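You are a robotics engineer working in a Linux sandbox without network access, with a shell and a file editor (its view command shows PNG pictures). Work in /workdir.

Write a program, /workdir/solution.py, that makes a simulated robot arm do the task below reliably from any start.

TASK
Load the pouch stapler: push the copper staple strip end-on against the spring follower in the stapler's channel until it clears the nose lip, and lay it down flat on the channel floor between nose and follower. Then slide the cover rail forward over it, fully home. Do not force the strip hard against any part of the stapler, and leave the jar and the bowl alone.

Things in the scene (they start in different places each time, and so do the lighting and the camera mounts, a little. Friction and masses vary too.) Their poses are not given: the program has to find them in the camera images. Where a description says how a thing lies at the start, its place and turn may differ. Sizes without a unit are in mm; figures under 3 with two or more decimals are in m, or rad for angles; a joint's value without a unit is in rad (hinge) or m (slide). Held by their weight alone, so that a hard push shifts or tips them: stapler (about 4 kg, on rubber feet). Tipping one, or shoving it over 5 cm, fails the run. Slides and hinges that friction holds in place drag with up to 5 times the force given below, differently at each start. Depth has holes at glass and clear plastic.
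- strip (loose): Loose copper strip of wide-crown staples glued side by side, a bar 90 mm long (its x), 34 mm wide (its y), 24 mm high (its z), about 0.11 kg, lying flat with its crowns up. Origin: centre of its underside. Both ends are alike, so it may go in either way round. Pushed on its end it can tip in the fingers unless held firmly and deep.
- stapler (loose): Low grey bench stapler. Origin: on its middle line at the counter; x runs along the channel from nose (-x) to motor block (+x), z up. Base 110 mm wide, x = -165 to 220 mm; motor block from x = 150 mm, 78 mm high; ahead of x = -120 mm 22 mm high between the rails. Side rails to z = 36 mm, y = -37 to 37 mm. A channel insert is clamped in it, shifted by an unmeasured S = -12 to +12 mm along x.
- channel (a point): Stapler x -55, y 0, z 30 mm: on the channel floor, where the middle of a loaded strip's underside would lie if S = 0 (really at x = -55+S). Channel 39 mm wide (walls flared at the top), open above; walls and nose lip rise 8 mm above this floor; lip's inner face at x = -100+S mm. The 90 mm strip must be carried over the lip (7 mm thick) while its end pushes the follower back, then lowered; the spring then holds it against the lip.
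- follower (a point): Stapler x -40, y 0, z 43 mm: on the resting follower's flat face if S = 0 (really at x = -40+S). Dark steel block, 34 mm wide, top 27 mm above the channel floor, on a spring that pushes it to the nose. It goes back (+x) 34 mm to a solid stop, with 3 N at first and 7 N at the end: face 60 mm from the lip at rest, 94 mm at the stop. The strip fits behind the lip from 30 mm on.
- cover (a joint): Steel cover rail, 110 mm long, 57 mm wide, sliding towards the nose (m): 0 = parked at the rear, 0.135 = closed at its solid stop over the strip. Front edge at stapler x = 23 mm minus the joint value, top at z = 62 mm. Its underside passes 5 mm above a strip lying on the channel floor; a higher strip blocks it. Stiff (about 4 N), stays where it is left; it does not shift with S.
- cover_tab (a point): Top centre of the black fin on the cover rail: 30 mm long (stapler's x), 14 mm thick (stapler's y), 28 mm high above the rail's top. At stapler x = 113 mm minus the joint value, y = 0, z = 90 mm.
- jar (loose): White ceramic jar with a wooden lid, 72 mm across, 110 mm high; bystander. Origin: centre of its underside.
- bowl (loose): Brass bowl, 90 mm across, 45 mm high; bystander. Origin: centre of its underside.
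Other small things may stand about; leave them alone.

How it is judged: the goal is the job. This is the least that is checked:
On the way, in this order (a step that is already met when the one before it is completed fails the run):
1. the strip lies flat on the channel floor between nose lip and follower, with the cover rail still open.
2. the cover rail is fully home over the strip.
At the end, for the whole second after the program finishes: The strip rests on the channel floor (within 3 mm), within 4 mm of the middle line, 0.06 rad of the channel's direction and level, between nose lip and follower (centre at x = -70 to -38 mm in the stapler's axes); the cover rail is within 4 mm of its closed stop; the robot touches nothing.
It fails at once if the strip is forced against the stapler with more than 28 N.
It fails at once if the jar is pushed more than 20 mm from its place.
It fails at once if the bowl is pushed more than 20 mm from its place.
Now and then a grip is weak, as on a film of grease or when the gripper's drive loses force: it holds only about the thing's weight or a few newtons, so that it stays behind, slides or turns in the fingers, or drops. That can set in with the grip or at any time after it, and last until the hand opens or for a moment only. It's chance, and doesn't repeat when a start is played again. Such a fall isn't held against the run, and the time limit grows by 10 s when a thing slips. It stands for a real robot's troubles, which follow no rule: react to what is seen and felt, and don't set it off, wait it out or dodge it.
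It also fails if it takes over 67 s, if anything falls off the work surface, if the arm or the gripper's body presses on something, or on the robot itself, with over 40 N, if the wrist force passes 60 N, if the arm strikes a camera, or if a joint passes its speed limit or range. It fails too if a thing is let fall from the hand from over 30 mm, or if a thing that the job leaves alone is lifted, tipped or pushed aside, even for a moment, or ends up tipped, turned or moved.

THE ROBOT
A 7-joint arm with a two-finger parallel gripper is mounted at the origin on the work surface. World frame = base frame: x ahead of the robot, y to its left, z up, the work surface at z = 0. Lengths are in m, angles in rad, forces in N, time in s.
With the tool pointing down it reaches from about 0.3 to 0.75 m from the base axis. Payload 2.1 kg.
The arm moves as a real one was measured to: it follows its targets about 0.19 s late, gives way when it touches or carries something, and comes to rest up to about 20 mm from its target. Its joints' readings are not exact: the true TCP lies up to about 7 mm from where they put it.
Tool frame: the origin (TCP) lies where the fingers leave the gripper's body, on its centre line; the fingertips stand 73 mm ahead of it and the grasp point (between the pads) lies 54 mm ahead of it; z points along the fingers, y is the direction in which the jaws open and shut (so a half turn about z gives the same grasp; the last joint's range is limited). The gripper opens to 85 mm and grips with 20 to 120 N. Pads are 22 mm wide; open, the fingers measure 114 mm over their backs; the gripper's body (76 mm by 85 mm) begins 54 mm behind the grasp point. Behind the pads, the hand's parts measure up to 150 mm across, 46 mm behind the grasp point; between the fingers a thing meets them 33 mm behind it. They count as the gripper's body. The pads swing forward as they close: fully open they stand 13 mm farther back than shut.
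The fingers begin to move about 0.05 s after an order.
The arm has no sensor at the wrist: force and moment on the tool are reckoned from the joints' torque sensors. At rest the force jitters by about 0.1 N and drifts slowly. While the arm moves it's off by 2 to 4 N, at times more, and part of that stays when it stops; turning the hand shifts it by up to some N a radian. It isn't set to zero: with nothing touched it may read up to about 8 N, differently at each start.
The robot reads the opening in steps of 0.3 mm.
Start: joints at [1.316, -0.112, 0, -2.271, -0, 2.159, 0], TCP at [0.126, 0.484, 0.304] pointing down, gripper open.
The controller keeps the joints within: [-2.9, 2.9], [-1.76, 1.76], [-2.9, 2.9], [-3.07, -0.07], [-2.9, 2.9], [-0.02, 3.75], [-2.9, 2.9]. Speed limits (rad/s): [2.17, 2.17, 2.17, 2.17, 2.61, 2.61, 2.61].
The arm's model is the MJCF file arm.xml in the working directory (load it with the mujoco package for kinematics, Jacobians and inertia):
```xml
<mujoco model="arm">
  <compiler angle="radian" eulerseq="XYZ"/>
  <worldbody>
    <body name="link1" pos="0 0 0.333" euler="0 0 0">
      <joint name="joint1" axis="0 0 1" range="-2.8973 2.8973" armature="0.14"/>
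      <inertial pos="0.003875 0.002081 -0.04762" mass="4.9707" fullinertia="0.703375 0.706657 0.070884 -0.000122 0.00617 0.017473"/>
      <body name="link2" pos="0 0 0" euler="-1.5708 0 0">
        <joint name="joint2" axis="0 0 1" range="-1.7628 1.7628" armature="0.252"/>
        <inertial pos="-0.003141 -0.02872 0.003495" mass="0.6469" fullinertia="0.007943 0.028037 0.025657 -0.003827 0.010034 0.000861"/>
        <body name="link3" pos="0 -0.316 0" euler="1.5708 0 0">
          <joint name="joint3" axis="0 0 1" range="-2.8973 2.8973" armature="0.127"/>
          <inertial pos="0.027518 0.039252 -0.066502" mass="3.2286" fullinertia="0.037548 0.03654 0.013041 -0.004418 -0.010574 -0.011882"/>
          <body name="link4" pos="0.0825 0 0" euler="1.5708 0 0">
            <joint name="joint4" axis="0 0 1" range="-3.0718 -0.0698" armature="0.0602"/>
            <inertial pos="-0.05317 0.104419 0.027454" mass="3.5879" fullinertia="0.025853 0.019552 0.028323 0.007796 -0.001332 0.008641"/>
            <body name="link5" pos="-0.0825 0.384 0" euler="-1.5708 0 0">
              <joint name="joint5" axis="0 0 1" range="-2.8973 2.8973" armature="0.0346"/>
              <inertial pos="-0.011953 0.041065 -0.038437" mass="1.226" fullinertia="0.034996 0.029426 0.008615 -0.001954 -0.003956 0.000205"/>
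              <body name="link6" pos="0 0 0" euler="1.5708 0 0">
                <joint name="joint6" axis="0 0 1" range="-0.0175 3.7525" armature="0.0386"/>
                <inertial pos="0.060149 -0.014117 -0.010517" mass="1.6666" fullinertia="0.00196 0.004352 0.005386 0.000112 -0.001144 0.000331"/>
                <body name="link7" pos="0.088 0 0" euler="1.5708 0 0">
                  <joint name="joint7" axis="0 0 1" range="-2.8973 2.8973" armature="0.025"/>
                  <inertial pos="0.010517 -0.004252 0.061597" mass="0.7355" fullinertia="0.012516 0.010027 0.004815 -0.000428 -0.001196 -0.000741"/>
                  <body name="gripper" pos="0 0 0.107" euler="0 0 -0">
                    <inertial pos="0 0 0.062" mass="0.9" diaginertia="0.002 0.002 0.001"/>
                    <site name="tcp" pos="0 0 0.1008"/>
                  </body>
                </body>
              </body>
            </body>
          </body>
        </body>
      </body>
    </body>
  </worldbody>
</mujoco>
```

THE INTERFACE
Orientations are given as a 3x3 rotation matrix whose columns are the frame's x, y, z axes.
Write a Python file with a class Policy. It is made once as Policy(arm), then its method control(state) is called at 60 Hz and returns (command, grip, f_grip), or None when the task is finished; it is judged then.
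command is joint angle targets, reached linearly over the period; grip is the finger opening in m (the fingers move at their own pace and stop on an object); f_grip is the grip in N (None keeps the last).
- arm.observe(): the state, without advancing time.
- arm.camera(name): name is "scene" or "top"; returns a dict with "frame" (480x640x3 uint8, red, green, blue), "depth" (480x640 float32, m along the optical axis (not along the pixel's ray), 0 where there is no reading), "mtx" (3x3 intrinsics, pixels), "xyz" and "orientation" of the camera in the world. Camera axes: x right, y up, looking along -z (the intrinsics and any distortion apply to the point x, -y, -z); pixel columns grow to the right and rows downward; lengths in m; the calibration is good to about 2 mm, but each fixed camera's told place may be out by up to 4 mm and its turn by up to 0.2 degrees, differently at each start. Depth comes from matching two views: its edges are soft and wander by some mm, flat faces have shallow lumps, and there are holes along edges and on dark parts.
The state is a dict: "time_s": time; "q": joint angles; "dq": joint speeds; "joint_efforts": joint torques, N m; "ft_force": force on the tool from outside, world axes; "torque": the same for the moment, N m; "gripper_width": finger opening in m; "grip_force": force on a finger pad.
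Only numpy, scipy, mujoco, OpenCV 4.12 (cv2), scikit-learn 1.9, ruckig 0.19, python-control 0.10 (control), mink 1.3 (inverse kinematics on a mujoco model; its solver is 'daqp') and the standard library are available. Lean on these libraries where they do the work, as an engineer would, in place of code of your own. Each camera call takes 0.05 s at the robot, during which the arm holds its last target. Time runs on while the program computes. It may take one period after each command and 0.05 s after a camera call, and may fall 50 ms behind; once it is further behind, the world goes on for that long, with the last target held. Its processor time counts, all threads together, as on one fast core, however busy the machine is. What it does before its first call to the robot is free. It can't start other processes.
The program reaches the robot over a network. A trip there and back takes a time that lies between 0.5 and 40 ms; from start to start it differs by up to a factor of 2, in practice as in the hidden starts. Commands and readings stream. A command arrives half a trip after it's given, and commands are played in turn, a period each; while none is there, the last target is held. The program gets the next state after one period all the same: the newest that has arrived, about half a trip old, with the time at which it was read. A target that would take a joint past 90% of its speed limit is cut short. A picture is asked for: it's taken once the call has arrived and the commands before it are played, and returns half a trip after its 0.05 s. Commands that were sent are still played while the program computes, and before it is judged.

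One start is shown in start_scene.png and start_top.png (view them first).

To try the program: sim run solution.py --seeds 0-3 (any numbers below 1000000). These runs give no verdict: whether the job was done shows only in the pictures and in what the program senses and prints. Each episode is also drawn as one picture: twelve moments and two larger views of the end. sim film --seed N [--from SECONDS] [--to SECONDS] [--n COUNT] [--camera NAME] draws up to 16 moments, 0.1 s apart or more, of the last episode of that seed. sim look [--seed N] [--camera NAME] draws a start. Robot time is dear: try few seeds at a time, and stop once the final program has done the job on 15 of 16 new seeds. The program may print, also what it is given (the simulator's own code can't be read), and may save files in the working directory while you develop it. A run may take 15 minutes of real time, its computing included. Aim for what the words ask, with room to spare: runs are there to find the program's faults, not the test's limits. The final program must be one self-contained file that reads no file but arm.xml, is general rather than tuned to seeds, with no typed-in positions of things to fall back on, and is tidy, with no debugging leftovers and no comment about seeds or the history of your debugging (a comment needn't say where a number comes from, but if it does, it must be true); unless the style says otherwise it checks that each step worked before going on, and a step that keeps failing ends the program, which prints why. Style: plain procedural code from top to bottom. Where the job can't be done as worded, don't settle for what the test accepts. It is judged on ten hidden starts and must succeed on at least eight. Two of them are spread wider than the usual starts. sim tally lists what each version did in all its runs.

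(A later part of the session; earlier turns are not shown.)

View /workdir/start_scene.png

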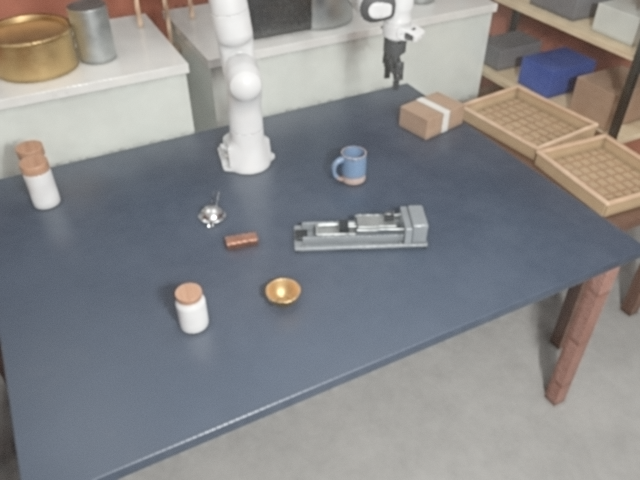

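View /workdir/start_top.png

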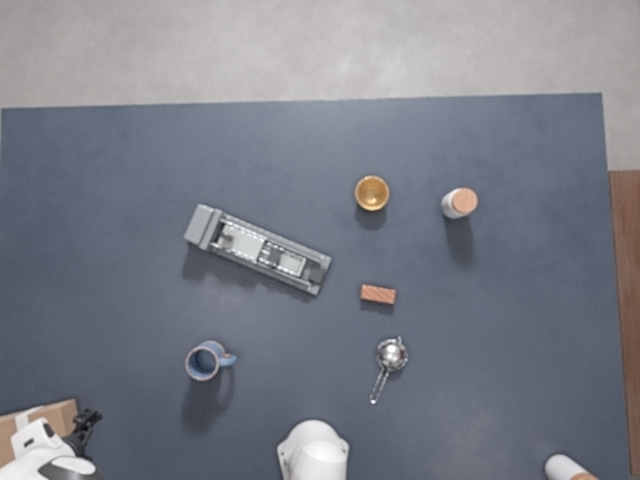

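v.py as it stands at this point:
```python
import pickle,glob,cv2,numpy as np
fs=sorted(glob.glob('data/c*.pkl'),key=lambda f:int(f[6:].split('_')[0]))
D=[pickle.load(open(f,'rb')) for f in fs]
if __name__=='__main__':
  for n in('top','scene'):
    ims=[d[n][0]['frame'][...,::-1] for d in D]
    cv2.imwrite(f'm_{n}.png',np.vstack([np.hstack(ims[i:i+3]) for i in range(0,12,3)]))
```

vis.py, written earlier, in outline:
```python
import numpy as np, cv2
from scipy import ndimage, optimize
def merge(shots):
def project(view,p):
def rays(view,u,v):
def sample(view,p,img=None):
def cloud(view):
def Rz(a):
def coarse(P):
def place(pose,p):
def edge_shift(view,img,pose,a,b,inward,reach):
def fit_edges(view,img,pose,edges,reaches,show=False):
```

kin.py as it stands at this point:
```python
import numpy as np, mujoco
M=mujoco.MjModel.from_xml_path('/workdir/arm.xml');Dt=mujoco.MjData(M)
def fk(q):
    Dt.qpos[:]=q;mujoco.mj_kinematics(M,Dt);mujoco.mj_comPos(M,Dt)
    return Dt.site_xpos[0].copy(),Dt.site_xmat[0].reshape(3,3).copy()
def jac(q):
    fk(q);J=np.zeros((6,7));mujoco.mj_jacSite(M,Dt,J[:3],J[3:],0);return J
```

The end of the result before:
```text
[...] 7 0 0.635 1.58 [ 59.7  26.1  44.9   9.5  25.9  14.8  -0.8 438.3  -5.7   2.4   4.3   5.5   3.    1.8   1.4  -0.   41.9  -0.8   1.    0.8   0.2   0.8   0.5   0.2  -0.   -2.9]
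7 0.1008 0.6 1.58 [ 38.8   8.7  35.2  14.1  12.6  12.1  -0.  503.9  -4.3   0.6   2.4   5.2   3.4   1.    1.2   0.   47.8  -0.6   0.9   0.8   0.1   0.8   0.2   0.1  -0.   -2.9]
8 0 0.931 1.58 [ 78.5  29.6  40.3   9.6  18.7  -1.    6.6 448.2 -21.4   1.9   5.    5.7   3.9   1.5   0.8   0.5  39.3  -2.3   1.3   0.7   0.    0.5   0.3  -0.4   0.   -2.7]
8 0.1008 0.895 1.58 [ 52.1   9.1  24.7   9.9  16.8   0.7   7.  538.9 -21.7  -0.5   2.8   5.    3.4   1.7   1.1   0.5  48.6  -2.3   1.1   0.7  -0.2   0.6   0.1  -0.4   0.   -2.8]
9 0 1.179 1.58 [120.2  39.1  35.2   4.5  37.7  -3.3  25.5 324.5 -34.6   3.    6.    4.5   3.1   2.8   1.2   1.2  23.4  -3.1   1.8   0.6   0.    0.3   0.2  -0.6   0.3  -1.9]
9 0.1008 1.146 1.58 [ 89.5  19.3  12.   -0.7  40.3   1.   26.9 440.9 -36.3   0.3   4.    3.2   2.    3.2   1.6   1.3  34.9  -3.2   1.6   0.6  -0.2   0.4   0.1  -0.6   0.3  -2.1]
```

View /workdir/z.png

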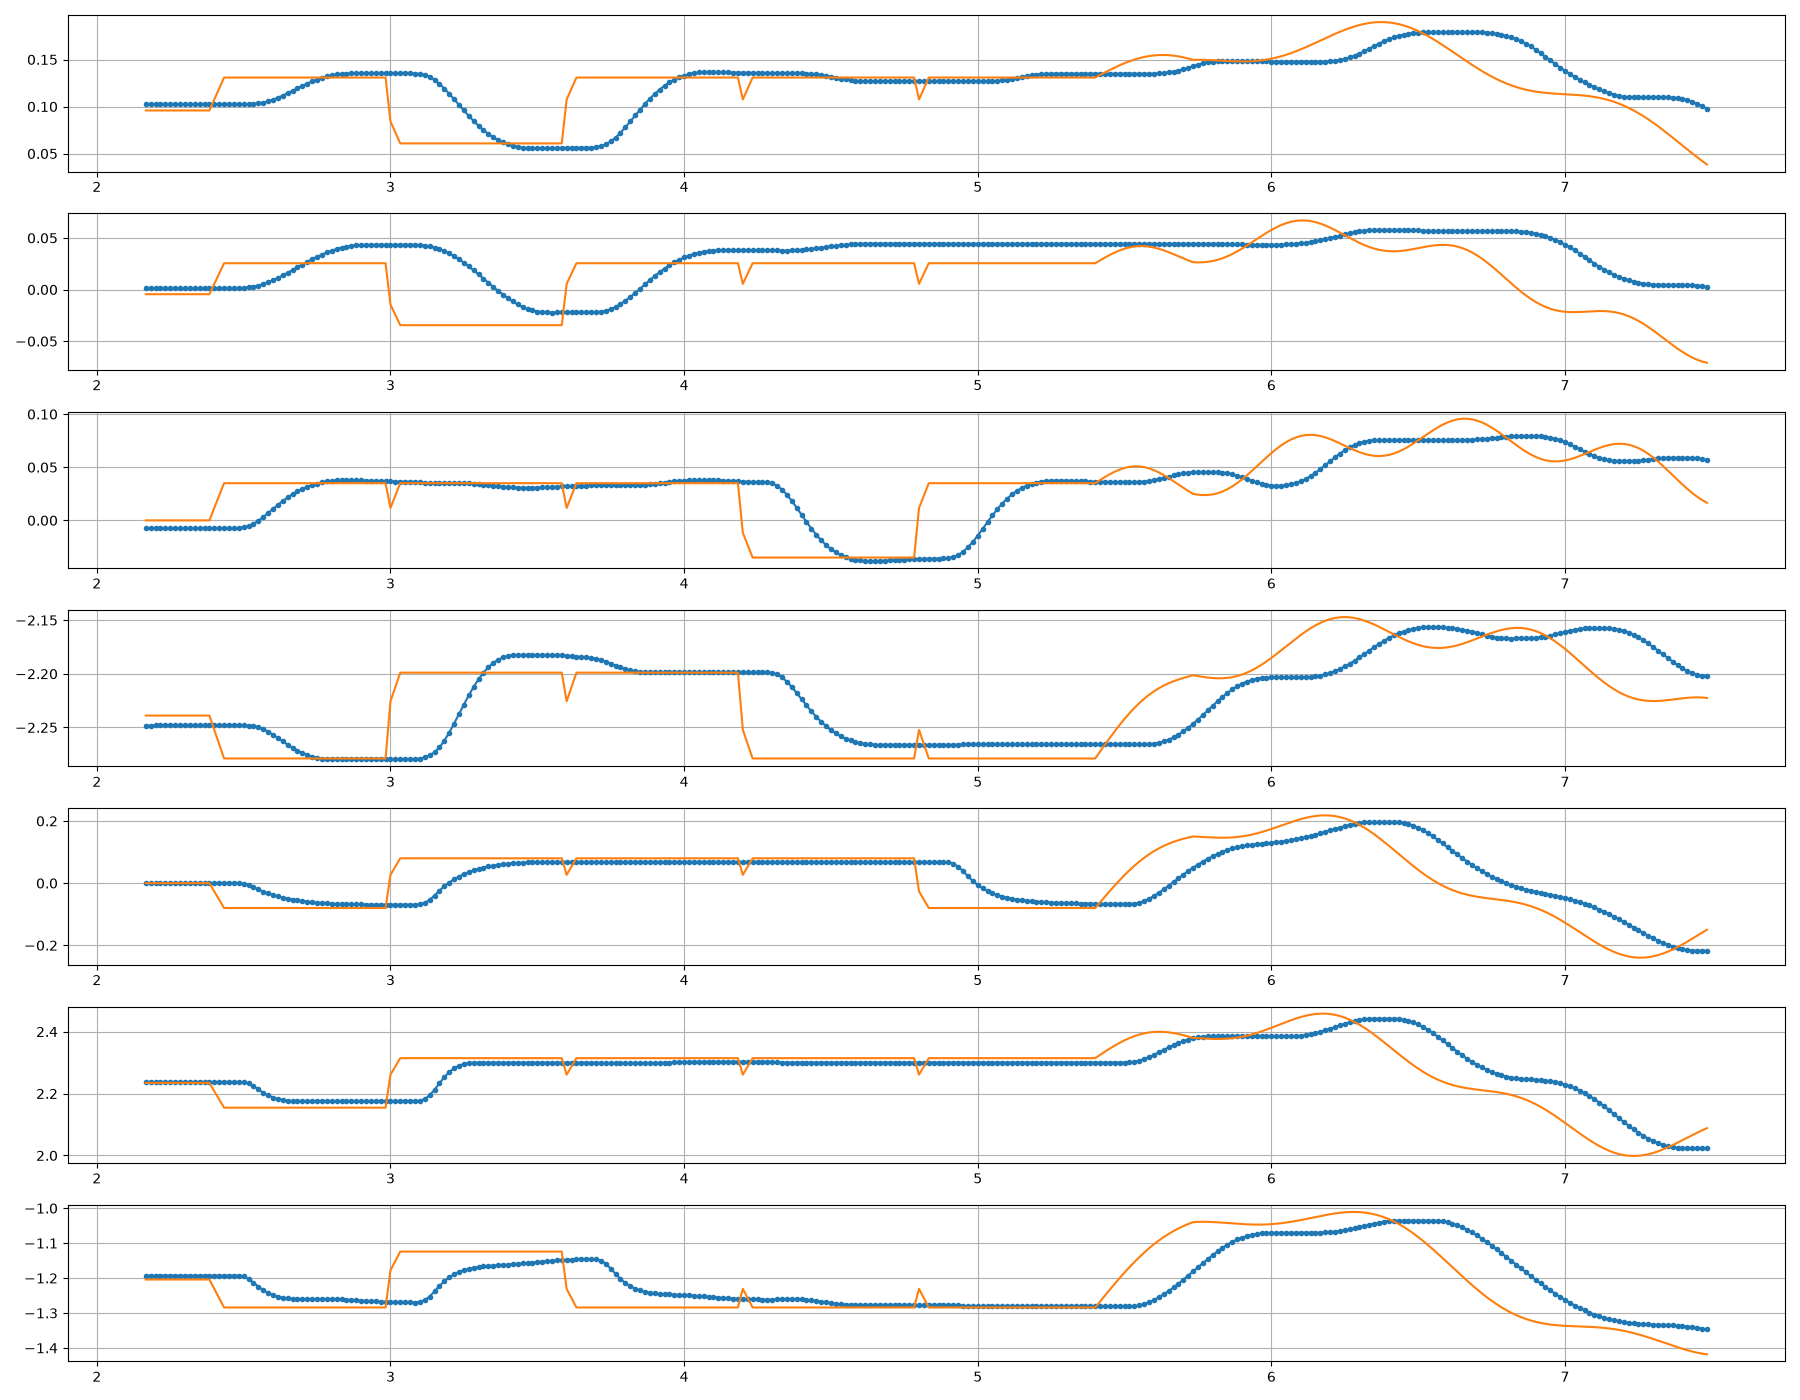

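```bash
cd /workdir; cat > model.py <<'E'
import pickle,numpy as np,mujoco
xml=open('/workdir/arm.xml').read()
class Plant:
    def __init__(s,x,q0,sub=4):
        s.m=mujoco.MjModel.from_xml_string(xml);s.m.opt.gravity[:]=0;s.m.opt.timestep=1/60/sub;s.sub=sub
        s.Kq,s.Dq,Fc=x[:7],x[7:14],x[14:21];s.Kx,s.Dx,s.Kr,s.Dr,s.delay,s.fz,s.off=x[21:28]
        s.m.dof_frictionloss[:]=Fc;s.m.dof_damping[:]=s.Dq;s.m.dof_solimp[:,:2]=.999;s.m.dof_solref[:,0]=2*s.m.opt.timestep
        s.d=mujoco.MjData(s.m);s.d.qpos[:]=q0;s.c=[np.array(q0)]*14;s.J=np.zeros((6,7));s.ext=None
    def step(s,c):
        s.c=s.c[1:]+[np.array(c)];d=s.d
        mujoco.mj_kinematics(s.m,d);mujoco.mj_comPos(s.m,d)
        mujoco.mj_jac(s.m,d,s.J[:3],s.J[3:],d.site_xpos[0]-s.off*d.site_xmat[0][2::3],s.m.nbody-1)
        A=s.J[:3].T@s.J[:3];B=s.J[3:].T@s.J[3:];K=np.diag(s.Kq)+s.Kx*A+s.Kr*B;D=s.Dx*A+s.Dr*B
        for k in range(s.sub):
            u=12+(k+.5)/s.sub-s.delay*60;i=int(u);f=u-i
            d.qfrc_applied[:]=K@(s.c[i]*(1-f)+s.c[i+1]*f-d.qpos)-D@d.qvel-s.fz*s.J[2]
            if s.ext:d.qfrc_applied[:]+=s.ext(d.qpos,d.qvel)
            mujoco.mj_step(s.m,d)
        return d.qpos.copy()
def load(f,n):
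    L=pickle.load(open(f,'rb'))[:n];return np.array([l[0]['q'] for l in L]),np.array([l[1] for l in L])
def res(x):
    r=[]
    for q,c in DATA:
        P=Plant(x,q[0]);P.c=[np.array([1.316,-.112,0,-2.271,0,2.159,0])]*14
        r.append((np.array([P.step(k) for k in c])[:-1]-q[1:])[::2]*[2,2,2,2,1,1,1])
    return np.concatenate(r).ravel()
if __name__=='__main__':
    from scipy.optimize import least_squares
    from multiprocessing import Pool
    np.set_printoptions(linewidth=200,suppress=True,precision=3)
    DATA=[load('e1.pkl',1200),load('e2.pkl',9999)]
    x0=np.array([40,30,50,25,35,25,10,4,6,5,5,3,2,1,.7,.9,.6,1,.5,.4,.3,450,37,10,.8,.085,2.5,.1])
    pool=Pool(4)
    def jac(z):
        R=pool.map(res,[z*x0]+[(z+.01*e)*x0 for e in np.eye(len(z))]);return (np.array(R[1:])-R[0]).T/.01
    o=least_squares(lambda z:res(z*x0),np.ones(len(x0)),jac,bounds=(0,np.r_[[5]*24,3,2,5,3]),max_nfev=25)
    x=o.x*x0;print(x[:21].reshape(3,7),x[21:],o.fun.reshape(-1,7).std(0)*1000/[2,2,2,2,1,1,1]);np.save('plant.npy',x)
E
time OMP_NUM_THREADS=1 python model.py
```

```text
[[32.19  13.343 42.588 33.671 71.738 38.567  6.504]
 [ 3.458  3.85   5.073  5.418  6.631  2.391  0.399]
 [ 0.683  0.776  0.478  1.131  1.089  1.362  0.347]] [483.591  45.913  17.022   2.397   0.079   4.418   0.002] [1.426 2.802 1.068 2.904 1.658 2.929 2.78 ]

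real	0m19.513s
user	0m55.777s
sys	0m0.290s
```

```bash
cd /workdir; cat > v4.py <<'E'
from v import *
from vis import *
from kin import *
import matplotlib; matplotlib.use('Agg'); import matplotlib.pyplot as plt
f,a=plt.subplots(2,3,figsize=(18,12));a=a.ravel()
for d in D:
  p,R=fk(d['st']['q'])
  for n in('scene','top'):
    V=merge(d[n]);v,u=np.mgrid[:480,:640];P=(V['xyz']+rays(V,u,v)*V['depth'][...,None]).reshape(-1,3)
    L=(P-p)@R;L[:,2]=.073-L[:,2];k=(np.abs(L[:,:2]).max(1)<.15)&(L[:,2]>-.02)&(L[:,2]<.22)
    L=L[k]*1000;a[0].plot(L[:,0],L[:,2],'.',ms=1);a[1].plot(L[:,1],L[:,2],'.',ms=1);a[2].scatter(L[:,0],L[:,1],c=L[:,2],s=2,vmin=0,vmax=220)
for x in a[:3]:x.grid();x.set_aspect('equal')
for j,i in enumerate((5,10,11)):
    V=merge(D[i]['top']);P=cloud(V).reshape(-1,3);k=(P[:,2]>.008)&(P[:,0]>.2)&(P[:,0]<.8)&(P[:,1]<0)&(P[:,1]>-.5)
    a[3+j].scatter(P[k,0],P[k,1],c=P[k,2],s=4,cmap='turbo');a[3+j].grid();a[3+j].set_aspect('equal')
plt.tight_layout();plt.savefig('z.png')
E
python v4.py; python - <<'E'
import mink,ruckig,inspect
print(inspect.signature(mink.solve_ik));print(inspect.signature(mink.FrameTask.__init__));print([x for x in dir(ruckig) if x[0]!='_'])
E
```

View /workdir/z.png

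```text
(configuration: mink.configuration.Configuration, tasks: Sequence[mink.tasks.task.BaseTask], dt: float, solver: str, damping: float = 1e-12, safety_break: bool = False, limits: Optional[Sequence[mink.limits.limit.Limit]] = None, constraints: Optional[Sequence[mink.tasks.task.Task]] = None, **kwargs) -> numpy.ndarray
(self, frame_name: 'str | int', frame_type: 'str', position_cost: 'npt.ArrayLike', orientation_cost: 'npt.ArrayLike', gain: 'float' = 1.0, lm_damping: 'float' = 0.0)
['Bound', 'BrakeProfile', 'Continuous', 'ControlInterface', 'Discrete', 'DurationDiscretization', 'Error', 'ErrorExecutionTimeCalculation', 'ErrorInvalidInput', 'ErrorPositionalLimits', 'ErrorSynchronizationCalculation', 'Finished', 'InputParameter', 'No', 'OutputParameter', 'Phase', 'Position', 'Profile', 'Result', 'Ruckig', 'RuckigError', 'Synchronization', 'Time', 'TimeIfNecessary', 'Trajectory', 'Velocity', 'Working']
```

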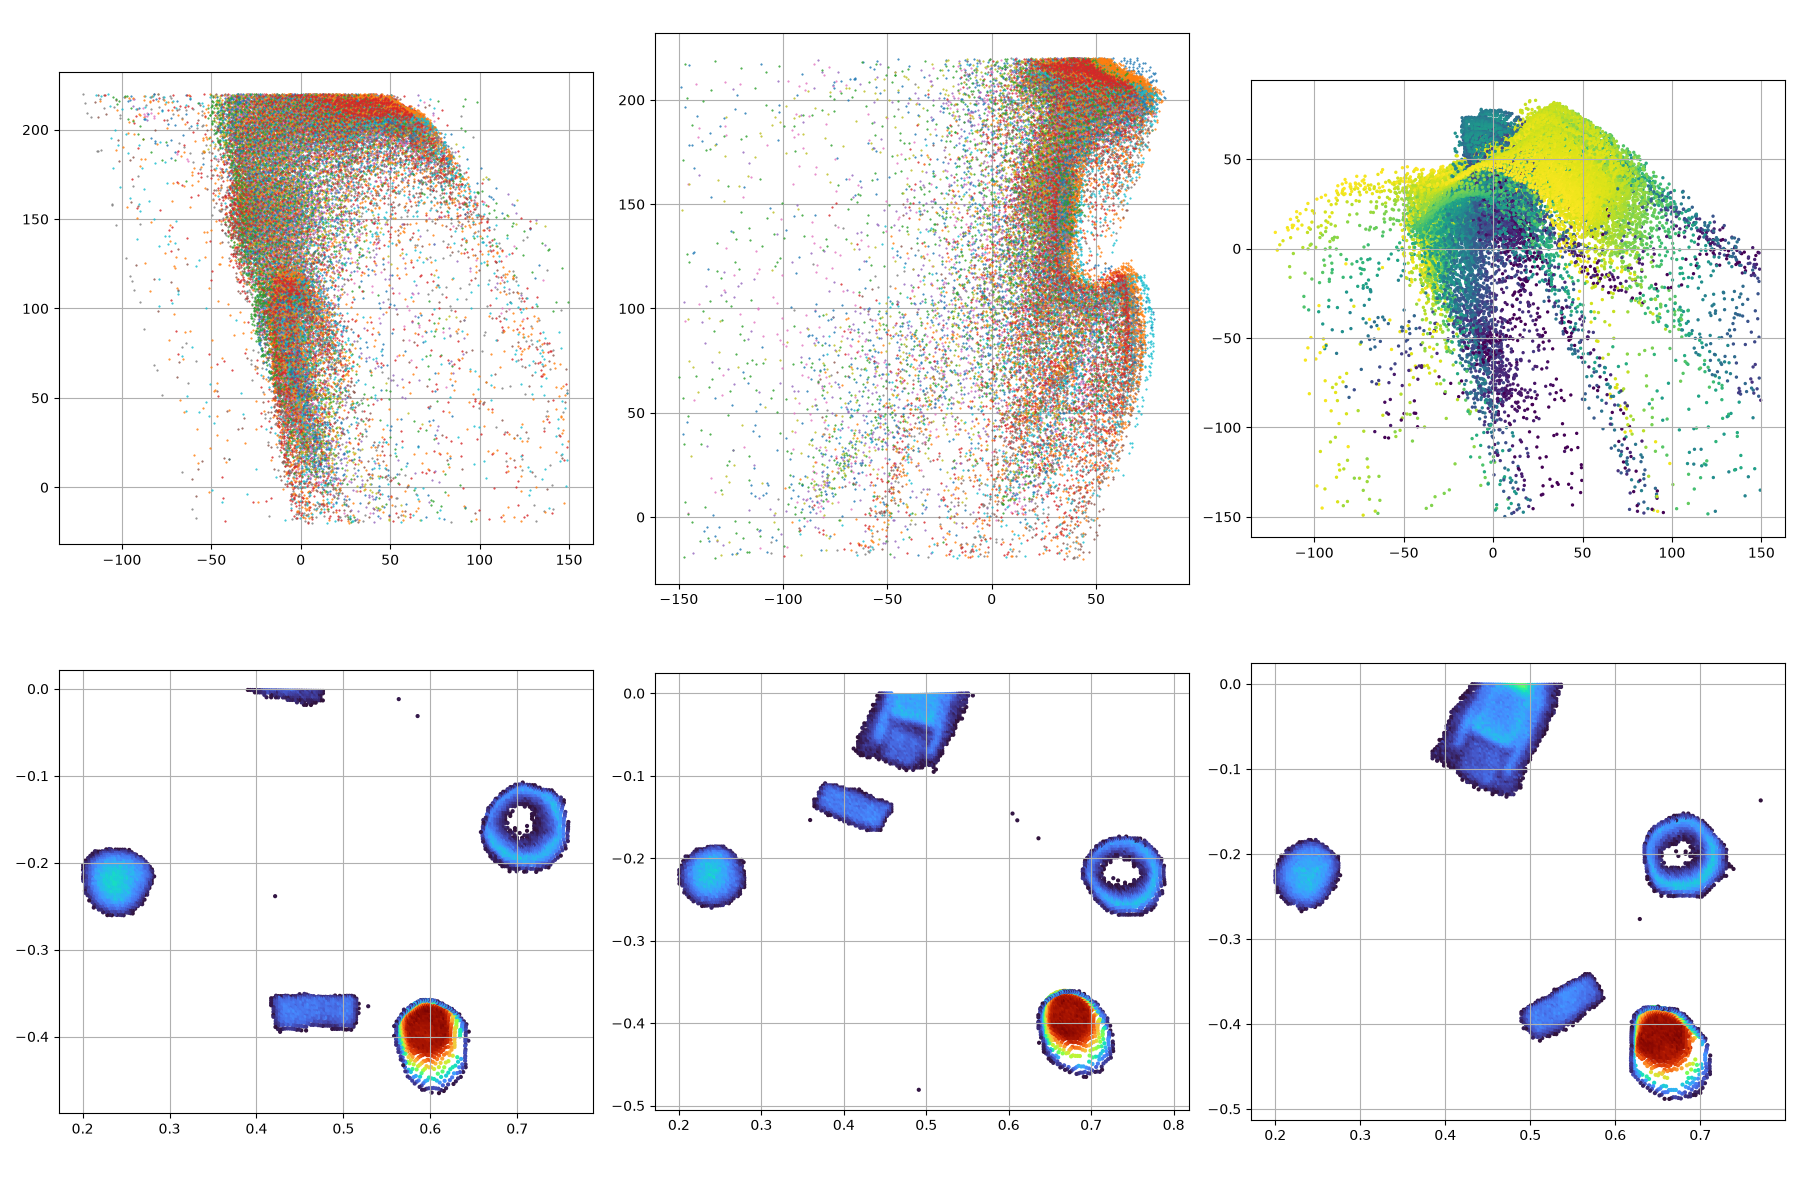

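```bash
cd /workdir; mkdir -p src; cat > src/a_head.py <<'E'
"""Load the staple strip into the stapler, then slide the cover rail home.

The top camera finds things to within about a centimetre. Touch supplies the rest: the rails give
the height, the follower's side the middle line, the follower's stop the place along the channel.
The job is a generator (see `job`) that yields one robot command per control period.
"""
from collections import deque
from types import SimpleNamespace

import cv2
import mink
import mujoco
import numpy as np
import ruckig
from scipy import ndimage, optimize

DT = 1 / 60
UP = np.array([0.0, 0.0, 1.0])

# Hand. "Tip" is the point on the tool's axis that the fingertips reach when shut.
TIP = 0.073
FIRM, GENTLE = 110.0, 20.0

# The arm's servo as a spring and damper with dry friction and a dead time, fitted to test moves.
JOINT_K = np.array([32.2, 13.3, 42.6, 33.7, 71.7, 38.6, 6.5])
JOINT_D = np.array([3.5, 3.9, 5.1, 5.4, 6.6, 2.4, 0.4])
TOOL_K = np.repeat([484.0, 17.0], 3)
TOOL_D = np.repeat([46.0, 2.4], 3)
FRICTION = np.array([0.68, 0.78, 0.48, 1.13, 1.09, 1.36, 0.35])
LAG_TICKS = 6
SAG_FORCE = 4.4

# Strip, and stapler in its own axes; x values marked (S) move with the channel insert.
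STRIP_L, STRIP_W, STRIP_H = 0.090, 0.034, 0.024
NOSE_X, REAR_X, BASE_HALF_W, BASE_Z = -0.165, 0.220, 0.055, 0.010
RAIL_Z, FLOOR_Z, LIP_Z = 0.036, 0.030, 0.038
LIP_X, LIP_THICKNESS = -0.100, 0.007                # (S)
FOLLOWER_X, FOLLOWER_STOP_X = -0.040, -0.006        # (S)
FOLLOWER_W = 0.034
COVER_FRONT_X, COVER_L, COVER_Z, COVER_TRAVEL = 0.023, 0.110, 0.062, 0.135
TAB_X, TAB_Z, TAB_W = 0.113, 0.090, 0.014

GRIP_HEIGHT = 0.0105    # fingertips above the strip's underside: deep, yet clear of the walls


class StepFailed(Exception):
    """A step did not do what it should."""


def turn(yaw):
    c, s = np.cos(yaw), np.sin(yaw)
    return np.array([[c, -s, 0.0], [s, c, 0.0], [0.0, 0.0, 1.0]])


def to_world(frame, points):
    """A frame is (x, y, z, yaw)."""
    return np.asarray(points) @ turn(frame[3]).T + frame[:3]


def to_frame(frame, points):
    return (np.asarray(points) - frame[:3]) @ turn(frame[3])


E
cat > src/c_motion.py <<'E'
# ---------------------------------------------------------------- motion

def make_robot(arm):
    model = mujoco.MjModel.from_xml_path("arm.xml")
    state = arm.observe()
    r = SimpleNamespace(arm=arm, model=model, data=mujoco.MjData(model), state=state)
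    r.plan = mink.Configuration(model, state["q"])
    r.tool_task = mink.FrameTask("tcp", "site", position_cost=1.0, orientation_cost=0.5)
    r.elbow_task = mink.PostureTask(model, cost=[0, 0, 0.03, 0, 0, 0, 0])
    r.elbow_task.set_target(np.zeros(7))
    r.limits = [mink.ConfigurationLimit(model, min_distance_from_limits=0.08)]
    r.planned = deque([state["q"]] * (LAG_TICKS + 2), maxlen=LAG_TICKS + 2)
    r.forces = deque(maxlen=12)
    r.tips = deque(maxlen=12)
    sense(r, state)
    r.goal = r.pose.copy()                          # where the tip should be: x, y, z, yaw
    r.trim = np.r_[SAG_FORCE * UP, np.zeros(3)]     # integral term, as a wrench at the tip
    r.presses = []                                  # (direction, force) held instead of a position
    r.opening, r.squeeze = state["gripper_width"], GENTLE
    return r


def sense(r, state):
    """Take in a new reading."""
    r.state = state
    r.data.qpos[:] = state["q"]
    mujoco.mj_forward(r.model, r.data)
    axes = r.data.site("tcp").xmat.reshape(3, 3)
    r.pose = np.r_[r.data.site("tcp").xpos + TIP * axes[:, 2], np.arctan2(axes[1, 0], axes[0, 0])]
    r.tips.append(r.pose[:3])
    r.forces.append(state["ft_force"])


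def force(r, ticks=3):
    return np.mean(list(r.forces)[-ticks:], axis=0)


def speed(r, direction):
    return (r.tips[-1] - r.tips[0]) @ direction / (DT * (r.tips.maxlen - 1))


def jacobian(r, point):
    jac = np.zeros((6, 7))
    mujoco.mj_jac(r.model, r.data, jac[:3], jac[3:], point, r.model.body("gripper").id)
    return jac


def command(r):
    """One period's command: the planned joints, offset so that the soft servo really follows them."""
    pointing_down = mink.SO3.from_matrix(turn(r.goal[3]) * [1, -1, -1])
    r.tool_task.set_target(mink.SE3.from_rotation_and_translation(pointing_down, r.goal[:3] + TIP * UP))
    for _ in range(2):
        step = mink.solve_ik(r.plan, [r.tool_task, r.elbow_task], DT, "daqp", 1e-6, limits=r.limits)
        r.plan.integrate_inplace(step, DT)
    r.planned.append(r.plan.q)
    before, now, after = r.planned[-3], r.planned[-2], r.planned[-1]
    velocity = (after - before) / (2 * DT)
    acceleration = (after - 2 * now + before) / DT**2
    error = r.planned[0] - r.state["q"]

    at_tcp, at_tip = jacobian(r, r.data.site("tcp").xpos), jacobian(r, r.pose[:3])
    stiffness = np.diag(JOINT_K) + at_tcp.T * TOOL_K @ at_tcp
    damping = np.diag(JOINT_D) + at_tcp.T * TOOL_D @ at_tcp
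    inertial = np.zeros(7)
    mujoco.mj_mulM(r.model, r.data, inertial, acceleration)

    gain = KI / (1 + np.linalg.norm(at_tip[:3] @ velocity) / 0.15)
    growth = gain * DT * np.linalg.solve(at_tip @ np.linalg.solve(stiffness, at_tip.T), at_tip @ error)
    wrench = r.trim.copy()
    for direction, amount in r.presses:
        growth[:3] -= direction * (direction @ growth[:3])
        wrench[:3] += direction * amount
    r.trim += growth
    r.trim[:3] = np.clip(r.trim[:3], -35, 35)

    friction = FC * FRICTION * np.tanh((velocity + LAM * error) / EPS)
    torque = inertial + damping @ velocity + friction + at_tip.T @ wrench
    return now + np.linalg.solve(stiffness, torque), r.opening, r.squeeze

KI,FC,LAM,EPS=2.0,.8,3.0,.01

def wait(r, seconds):
    for _ in range(round(seconds / DT)):
        yield command(r)


def path(start, end, top_speed):
    """Poses along a straight, jerk-limited line, one per period."""
    request = ruckig.InputParameter(4)
    request.current_position, request.target_position = list(start), list(end)
    request.max_velocity = [top_speed] * 3 + [1.5]
    request.max_acceleration = [1.2] * 3 + [5.0]
    request.max_jerk = [8.0] * 3 + [30.0]
    request.synchronization = ruckig.Synchronization.Phase
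    trajectory = ruckig.Trajectory(4)
    ruckig.Ruckig(4).calculate(request, trajectory)
    return [np.array(trajectory.at_time(t)[0]) for t in np.arange(DT, trajectory.duration + DT, DT)]


def move(r, tip, yaw=None, top_speed=0.4):
    for pose in path(r.goal, np.r_[tip, r.goal[3] if yaw is None else yaw], top_speed):
        r.goal = pose
        yield command(r)


E
cat > t_ctl.py <<'E'
import sys,time
exec(open('src/a_head.py').read()+open('src/c_motion.py').read())
from model import Plant
from kin import fk
from scipy.spatial.transform import Rotation as Ro
x0=np.load('plant.npy')
def trial(fs=1,dl=0,plot=False):
    x=x0.copy();x[14:21]*=fs;x[25]+=dl
    q0=np.array([1.316,-.112,0,-2.271,0,2.159,0]);P=Plant(x,q0)
    st=lambda:dict(q=P.d.qpos.copy(),ft_force=np.zeros(3),gripper_width=.085)
    r=make_robot(SimpleNamespace(observe=st));tag=[0]
    def g():
        yield from move(r,[.52,.05,.11],-1.6);yield from move(r,[.52,.05,.05],top_speed=.2);yield from wait(r,.4);tag[0]=1;yield from wait(r,.4)
        for d in ([0,0,-.02],[0,0,.005],[.004,0,0],[0,.05,0],[0,0,-.012],[0,0,.02]):
            yield from move(r,r.goal[:3]+d,top_speed=.025);yield from wait(r,.3)
    E=[];G=[];T=[];qs=[]
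    for c in g():
        P.step(c[0]);sense(r,st());G.append(r.goal.copy());gg=G[max(0,len(G)-LAG_TICKS-1)]
        R=fk(P.d.qpos)[1];E.append(np.r_[r.pose[:3]-gg[:3],Ro.from_matrix(R@(turn(gg[3])*[1,-1,-1]).T).as_rotvec()]*1000);T.append(tag[0]);qs.append(c[0])
    E=np.array(E);T=np.array(T,bool)
    return E,T,np.abs(np.diff(qs,axis=0)).max()*60
np.set_printoptions(linewidth=200,suppress=True,precision=1)
if __name__=='__main__':
  for KI,FC,LAM,EPS in [(2,0,3,.01),(2,.8,3,.01),(2,.8,1.5,.01),(2,.8,6,.01),(1,.8,3,.01),(3,.8,3,.01),(2,1,3,.01),(2,.8,3,.02),(2,.8,3,.005),(2,.8,1.5,.005),(1,1,3,.01),(1,1,2,.005)]:
    print(KI,FC,LAM,EPS,end=': ')
    for fs,dl in((1,0),(.65,.015),(1.4,-.01)):
        E,T,v=trial(fs,dl);print(np.abs(E[T]).max(0),E[T][:,:3].std().round(2),np.abs(E[:,:3]).max().round(),end=' | ')
    print(round(v,2))
E
time python t_ctl.py
```

```text
2 0 3 0.01: [ 7.5  1.9  5.5  4.3 16.3  1.8] 1.73 7.0 | [ 6.1  1.4  4.9  3.3 15.9  9.4] 1.48 6.0 | [ 8.   2.7  7.1  7.1 15.8  3.2] 1.9 8.0 | 1.14
2 0.8 3 0.01: [2.  1.5 2.5 1.6 8.7 8.1] 0.71 3.0 | [1.2 0.8 1.9 0.8 4.2 3. ] 0.42 2.0 | [ 4.4  3.1  3.5  2.7 15.8  8.3] 1.36 5.0 | 1.14
2 0.8 1.5 0.01: [2.2 1.5 2.8 1.8 9.6 9.5] 0.85 3.0 | [1.3 0.7 2.  0.8 4.2 3.8] 0.49 2.0 | [ 5.   3.   3.6  2.8 15.5  9.8] 1.4 5.0 | 1.58
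2 0.8 6 0.01: [1.7 1.6 2.2 1.4 7.7 6.1] 0.63 3.0 | [0.9 0.9 1.4 0.6 3.9 1.9] 0.38 2.0 | [ 4.2  3.2  3.5  2.8 15.9  6.5] 1.33 5.0 | 1.14
1 0.8 3 0.01: [1.7 1.6 1.9 1.3 6.9 5.7] 0.73 3.0 | [1.2 1.  1.4 0.7 3.9 3.9] 0.44 3.0 | [ 3.3  3.4  3.6  2.4 13.3  7.6] 1.34 5.0 | 1.54
3 0.8 3 0.01: [2.  1.4 2.9 1.6 8.7 9. ] 0.72 3.0 | [1.1 0.5 2.2 0.9 4.5 3. ] 0.44 3.0 | [ 4.7  2.8  4.2  2.9 16.4  8.8] 1.39 5.0 | 1.71
2 1 3 0.01: [1.1 0.7 0.5 0.7 2.9 8.8] 0.36 3.0 | [2.5 2.3 3.3 1.4 9.4 8.4] 0.76 3.0 | [ 3.3  2.4  3.2  2.5 13.4  9. ] 1.11 4.0 | 2.04
2 0.8 3 0.02: [ 2.2  1.8  2.7  2.2 11.   9.1] 0.86 3.0 | [1.5 0.7 1.8 0.7 3.8 4.8] 0.53 2.0 | [ 4.8  3.3  3.4  2.8 15.7  9.7] 1.38 5.0 | 1.14
2 0.8 3 0.005: [1.6 1.2 2.2 1.3 6.9 5.8] 0.61 3.0 | [1.1 0.9 1.5 0.5 4.  3.1] 0.38 2.0 | [ 4.3  2.8  3.7  2.7 15.3  6. ] 1.32 5.0 | 1.95
2 0.8 1.5 0.005: [1.7 1.1 2.6 1.3 7.3 7.8] 0.7 3.0 | [1.2 0.8 2.  0.6 4.4 4.3] 0.44 2.0 | [ 4.8  2.7  3.8  2.7 15.5  7.8] 1.37 5.0 | 1.6
1 1 3 0.01: [1.  0.8 0.5 0.4 2.2 6.3] 0.32 3.0 | [1.9 1.8 2.8 1.4 7.9 6.4] 0.74 3.0 | [ 2.8  2.7  2.7  2.1 11.1  7.4] 1.12 5.0 | 1.55
1 1 2 0.005: [0.7 0.4 0.4 0.2 1.3 5. ] 0.27 3.0 | [2.1 1.5 2.5 1.2 8.5 5.4] 0.81 3.0 | [ 2.4  2.4  2.8  2.  10.9  6.8] 1.09 5.0 | 2.65

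real	0m24.101s
user	0m24.380s
sys	0m0.164s
```

```bash
cd /workdir; cat > src/b_vision.py <<'E'
# ---------------------------------------------------------------- vision

def look(r, name, shots=3):
    """Several pictures from one camera, averaged."""
    pictures = [r.arm.camera(name) for _ in range(shots)]
    depths = np.array([p["depth"] for p in pictures])
    return dict(pictures[0],
                frame=np.mean([p["frame"] for p in pictures], axis=0, dtype=np.float32),
                depth=depths.sum(0) / np.maximum((depths > 0).sum(0), 1))


def project(view, points):
    x, y, z = np.moveaxis((points - view["xyz"]) @ view["orientation"], -1, 0)
    k = view["mtx"]
    return np.stack([k[0, 2] - k[0, 0] * x / z, k[1, 2] + k[1, 1] * y / z], axis=-1)


def back_project(view, u, v, height):
    """Where the rays through pixels (u, v) are at the given height."""
    k = view["mtx"]
    rays = np.stack([(u - k[0, 2]) / k[0, 0], (k[1, 2] - v) / k[1, 1], -np.ones(u.shape)], axis=-1)
    rays = rays @ view["orientation"].T
    return view["xyz"] + rays * ((height - view["xyz"][2]) / rays[..., 2])[..., None]


def point_cloud(view):
    """A world point for each pixel, levelled on the work surface; NaN where unseen or out of reach."""
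    v, u = np.indices(view["depth"].shape)
    ground = back_project(view, u, v, 0.0)
    ground_depth = (view["xyz"] - ground) @ view["orientation"][:, 2]
    height = view["xyz"][2] * (1 - view["depth"] / ground_depth)
    radius = np.hypot(ground[..., 0], ground[..., 1])
    valid = (view["depth"] > 0) & (ground[..., 0] > 0.1) & (radius > 0.2) & (radius < 0.95)
    terms, levels = np.c_[ground[valid][::9, :2], np.ones(len(ground[valid][::9]))], height[valid][::9]
    plane = np.zeros(3)
    for band in (0.02, 0.008, 0.006):
        flat = np.abs(levels - terms @ plane) < band
        plane = np.linalg.lstsq(terms[flat], levels[flat], rcond=None)[0]
    height -= ground[..., :2] @ plane[:2] + plane[2]
    cloud = ground + (view["xyz"] - ground) * (height / view["xyz"][2])[..., None]
    cloud[~valid] = np.nan
    return cloud


def blobs(mask, least):
    count, labels, stats, _ = cv2.connectedComponentsWithStats(mask.astype(np.uint8))
    return [labels == i for i in range(1, count) if stats[i, cv2.CC_STAT_AREA] >= least]


def long_axis(points):
    """Level frame at the points' centre with x along their longest extent."""
    spread = np.cov(points[:, :2].T)
    return np.r_[points[:, :2].mean(0), 0.0, 0.5 * np.arctan2(2 * spread[0, 1], spread[0, 0] - spread[1, 1])]


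def find_edge(view, frame, start, end, to_bright, reach):
    """How far the dark-to-bright edge near a segment lies from it along `to_bright`, and its contrast."""
    offsets = np.arange(-reach - 0.002, reach + 0.0021, 0.0005)
    points = np.linspace(start, end, 15)[:, None] + offsets[:, None] * np.r_[to_bright, 0.0]
    pixels = project(view, to_world(frame, points)).astype(np.float32)
    profiles = cv2.remap(view["frame"], pixels, None, cv2.INTER_CUBIC)[..., 1]
    contrast = ndimage.gaussian_filter1d(np.median(profiles[:, 8:] - profiles[:, :-8], axis=0), 1.5)
    return offsets[4 + contrast.argmax()], contrast.max()


def fit_edges(view, frame, edges, reaches):
    """Move a frame so that its model edges lie on those in the picture; also gives the typical misfit."""
    slopes = np.array([[n[0], n[1], (a[0] + b[0]) / 2 * n[1] - (a[1] + b[1]) / 2 * n[0]] for a, b, n in edges])
    for reach in reaches:
        found = np.array([find_edge(view, frame, *edge, reach)[0] for edge in edges])
        fit = optimize.least_squares(lambda d: slopes @ d - found, np.zeros(3), loss="soft_l1",
                                     f_scale=0.001, x_scale=[1, 1, 10], gtol=1e-13)
        frame = np.r_[to_world(frame, [*fit.x[:2], 0.0]), frame[3] + fit.x[2]]
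    return frame, np.median(np.abs(fit.fun))


def find_stapler(view, cloud):
    """The stapler's frame, roughly from its height profile and then finely from its base's outline."""
    raised = ((cloud[..., 2] > 0.014) & (cloud[..., 2] < 0.11)).astype(np.uint8)
    raised = cv2.morphologyEx(raised, cv2.MORPH_CLOSE, np.ones((3, 3)))
    raised = cv2.morphologyEx(raised, cv2.MORPH_OPEN, np.ones((7, 7)))
    edges = [((x, s * BASE_HALF_W, BASE_Z), (x + 0.06, s * BASE_HALF_W, BASE_Z), (0, -s))
             for s in (1, -1) for x in np.arange(-0.16, 0.1, 0.06)]
    edges += [((NOSE_X, s * 0.028, BASE_Z), (NOSE_X, s * 0.05, BASE_Z), (1, 0)) for s in (1, -1)]
    for blob in sorted(blobs(raised, 2500), key=np.sum, reverse=True):
        points = cloud[blob & np.isfinite(cloud[..., 2])]
        frame = long_axis(points[points[:, 2] > 0.026])
        motor = points[:, 2] > COVER_Z + 0.008
        if motor.sum() < 200:
            continue
        if to_frame(frame, points[motor])[:, 0].mean() < 0:
            frame[3] += np.pi
        rear = np.percentile(to_frame(frame, points[motor])[:, 0], 99)
        frame[:3] = to_world(frame, [rear - REAR_X, 0, 0])
        frame, misfit = fit_edges(view, frame, edges, (0.012, 0.006, 0.004))
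        if misfit < 0.002:
            return frame
    raise StepFailed("the stapler is not to be seen")


def find_insert_shift(view, stapler):
    """S, from the nose lip's outer edge."""
    x = LIP_X - LIP_THICKNESS
    return find_edge(view, stapler, (x, -0.015, LIP_Z), (x, 0.015, LIP_Z), (1, 0), 0.015)[0]


def find_cover(view, stapler, expected, reach):
    """The cover's travel, from its front and rear edges."""
    front, rear = COVER_FRONT_X - expected, COVER_FRONT_X + COVER_L - expected
    a = find_edge(view, stapler, (front, -0.022, COVER_Z), (front, 0.022, COVER_Z), (1, 0), reach)
    b = find_edge(view, stapler, (rear, -0.022, COVER_Z), (rear, 0.022, COVER_Z), (-1, 0), reach)
    return expected - a[0], expected + b[0], a[1], b[1]


def redness(picture):
    return (picture[..., 0] - picture[..., 2]) / (picture.sum(-1) + 30)


def find_strip(view, cloud):
    """The strip's frame: that of the low reddish patch most like it in length and width."""
    best, best_misfit = None, 0.022
    for blob in blobs((redness(view["frame"]) > 0.055) & ~(cloud[..., 2] > 0.1), 200):
        heights = cloud[ndimage.binary_erosion(blob, iterations=3), 2]
        if np.isfinite(heights).sum() < 30:
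            continue
        top = np.nanmedian(heights)
        v, u = np.nonzero(blob)
        points = back_project(view, u, v, max(top, STRIP_H))
        frame = long_axis(points)
        length, width = np.sqrt(12) * to_frame(frame, points)[:, :2].std(0)
        misfit = np.hypot(length - STRIP_L, width - STRIP_W)
        print('   blob', frame.round(4), round(top, 4), round(length, 4), round(width, 4))  #DEV
        if misfit < best_misfit:
            frame[2] = top - STRIP_H
            best, best_misfit = frame, misfit
    if best is None:
        raise StepFailed("the strip is not to be seen")
    return best


E
cat > t_vis.py <<'E'
exec(open('src/a_head.py').read()+open('src/b_vision.py').read())
from v import D
import time
np.set_printoptions(linewidth=200,suppress=True,precision=4)
for d in D:
    it=iter(d['top']);r=SimpleNamespace(arm=SimpleNamespace(camera=lambda n:next(it)))
    t=time.process_time();V=look(r,'top');C=point_cloud(V);t1=time.process_time();s=find_stapler(V,C);t2=time.process_time()
    print(s,round(find_insert_shift(V,s),4),np.array(find_cover(V,s,0,.012)));k=find_strip(V,C);print(np.array([t1-t,t2-t1,time.process_time()-t2]))
E
OMP_NUM_THREADS=1 python t_vis.py
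```

```text
[0.5845 0.0785 0.     1.1141] 0.0065 [ 0.008   0.006  60.2946 55.7884]
   blob [ 0.7081 -0.1795  0.      0.1339] 0.02 0.0863 0.0813
   blob [ 0.4058 -0.856   0.     -0.0319] -0.1197 0.7324 0.042
   blob [ 0.3581 -0.3196  0.      1.4828] 0.0256 0.0919 0.0402
   blob [0.1238 0.6463 0.     1.4701] 0.0746 0.099 0.0782
[0.1926 0.0259 0.0292]
[0.648  0.2421 0.     2.0037] -0.006 [ 0.0045  0.002  55.4029 63.3806]
   blob [ 0.7244 -0.2259  0.     -1.2399] 0.0202 0.0863 0.08
   blob [ 0.5435 -0.3132  0.     -0.8962] 0.0235 0.0963 0.0399
   blob [ 0.2063 -0.8457  0.     -0.0451] -0.1216 0.3906 0.0261
   blob [0.1166 0.6488 0.     1.3578] 0.071 0.1048 0.0723
[0.0932 0.022  0.0279]
[0.5909 0.0096 0.     1.1867] 0.0015 [ 0.0065  0.005  50.4418 50.4952]
   blob [ 0.722  -0.1956  0.     -0.0775] 0.0189 0.0874 0.0821
   blob [ 0.3606 -0.872   0.     -0.0224] -0.121 0.7705 0.0674
   blob [ 0.4021 -0.3097  0.     -0.4495] 0.0226 0.0903 0.0404
   blob [0.1261 0.6391 0.     1.3281] 0.0742 0.1079 0.0693
[0.0705 0.0198 0.0266]
[0.5008 0.1086 0.     1.6541] -0.0105 [ 0.003   0.002  34.7908 50.1838]
   blob [ 0.7283 -0.1636  0.      0.0662] 0.021 0.0855 0.0786
   blob [0.3312 0.8418 0.     0.0771] -0.1304 0.8523 0.0557
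   blob [ 0.3582 -0.8547  0.     -0.0088] -0.1184 0.7785 0.0241
   blob [ 0.4143 -0.2093  0.      0.022 ] 0.0242 0.0941 0.0385
   blob [0.12   0.6387 0.     1.3585] 0.0749 0.1035 0.0719
[0.0658 0.0203 0.0317]
[0.4767 0.0754 0.     1.1728] 0.001 [ 0.0045  0.0025 62.1501 67.8362]
   blob [ 0.6966 -0.1823  0.      0.0127] 0.0194 0.0862 0.0797
   blob [ 0.4026 -0.8532  0.     -0.0254] -0.1196 0.713 0.0321
   blob [ 0.5288 -0.1924  0.      1.2975] 0.0254 0.0909 0.0413
   blob [0.121  0.6388 0.     1.3541] 0.0738 0.0922 0.0694
[0.0996 0.0328 0.0471]
[0.4524 0.1524 0.     1.3702] -0.0115 [ 0.003   0.001  36.2137 73.4727]
   blob [ 0.7073 -0.1539  0.     -0.6309] 0.0175 0.0876 0.0802
   blob [ 0.379  -0.8617  0.     -0.0357] -0.1195 0.7665 0.0526
   blob [ 0.4659 -0.3648  0.     -0.0481] 0.0227 0.095 0.0392
   blob [0.1204 0.6419 0.     1.3313] 0.0718 0.1105 0.0714
[0.1121 0.0387 0.0402]
[0.5363 0.1178 0.     1.4583] 0.0105 [ 0.0065  0.004  69.0317 67.9257]
   blob [ 0.7622 -0.2056  0.      0.8402] 0.0161 0.0824 0.0775
   blob [ 0.3688 -0.8684  0.     -0.0171] -0.1187 0.7548 0.0448
   blob [ 0.5048 -0.3736  0.      0.4699] 0.0221 0.0927 0.0408
   blob [0.1141 0.644  0.     1.4632] 0.0744 0.1019 0.0788
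[0.0932 0.022  0.0295]
[0.5352 0.2165 0.     1.3147] -0.0065 [ 0.008   0.0055 55.9997 58.3521]
   blob [ 0.669  -0.2342  0.      0.1684] 0.019 0.085 0.0806
   blob [ 0.3534 -0.3036  0.      0.438 ] 0.0243 0.0915 0.0378
   blob [0.1186 0.6369 0.     1.4268] 0.0743 0.0938 0.0697
[0.0588 0.0276 0.0396]
[0.4728 0.0117 0.     1.8468] 0.0075 [ 0.003   0.002  34.1462 57.1121]
   blob [ 0.69   -0.2029  0.      0.2222] 0.0184 0.0851 0.0794
   blob [ 0.3438 -0.8742  0.     -0.0112] -0.1209 0.7709 0.0713
   blob [ 0.5529 -0.3586  0.     -0.8692] 0.0249 0.092 0.0423
   blob [0.1202 0.6433 0.     1.3762] 0.076 0.1101 0.0755
[0.0744 0.0181 0.035 ]
[0.6837 0.1439 0.     1.8378] 0.005 [ 0.008   0.0055 42.7001 42.6434]
   blob [ 0.6967 -0.1916  0.     -0.4579] 0.0178 0.0873 0.0801
   blob [ 0.4257 -0.8602  0.     -0.0441] -0.1201 0.7159 0.0517
   blob [ 0.4416 -0.1392  0.     -0.1048] 0.0248 0.0941 0.0388
   blob [0.1269 0.642  0.     1.3204] 0.0706 0.1005 0.072
   blob [ 0.075   0.7818  0.     -0.0617] 0.0721 0.1234 0.0494
[0.0708 0.0223 0.0376]
[0.5165 0.0685 0.     1.2375] -0.0015 [ 0.0025  0.001  51.3558 66.3087]
   blob [ 0.7355 -0.2199  0.      0.0772] 0.0172 0.0867 0.0819
   blob [ 0.3211 -0.874   0.     -0.005 ] -0.1193 0.7966 0.0734
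   blob [ 0.4085 -0.134   0.     -0.3687] 0.0227 0.0922 0.0406
   blob [0.1209 0.6457 0.     1.3573] 0.0752 0.1083 0.0752
[0.074  0.0193 0.0268]
[0.5009 0.0383 0.     1.1266] -0.01 [ 0.008   0.006  55.3709 65.1879]
   blob [ 0.6761 -0.2016  0.     -0.2534] 0.02 0.087 0.08
   blob [ 0.4692 -0.856   0.     -0.0296] -0.1203 0.5962 0.0324
   blob [0.2988 0.8436 0.     0.0752] -0.1251 0.8424 0.0588
   blob [ 0.5361 -0.3756  0.      0.5591] 0.0237 0.0941 0.0443
   blob [0.1141 0.6411 0.     1.3558] 0.0716 0.1053 0.0729
[0.0587 0.02   0.0312]
```

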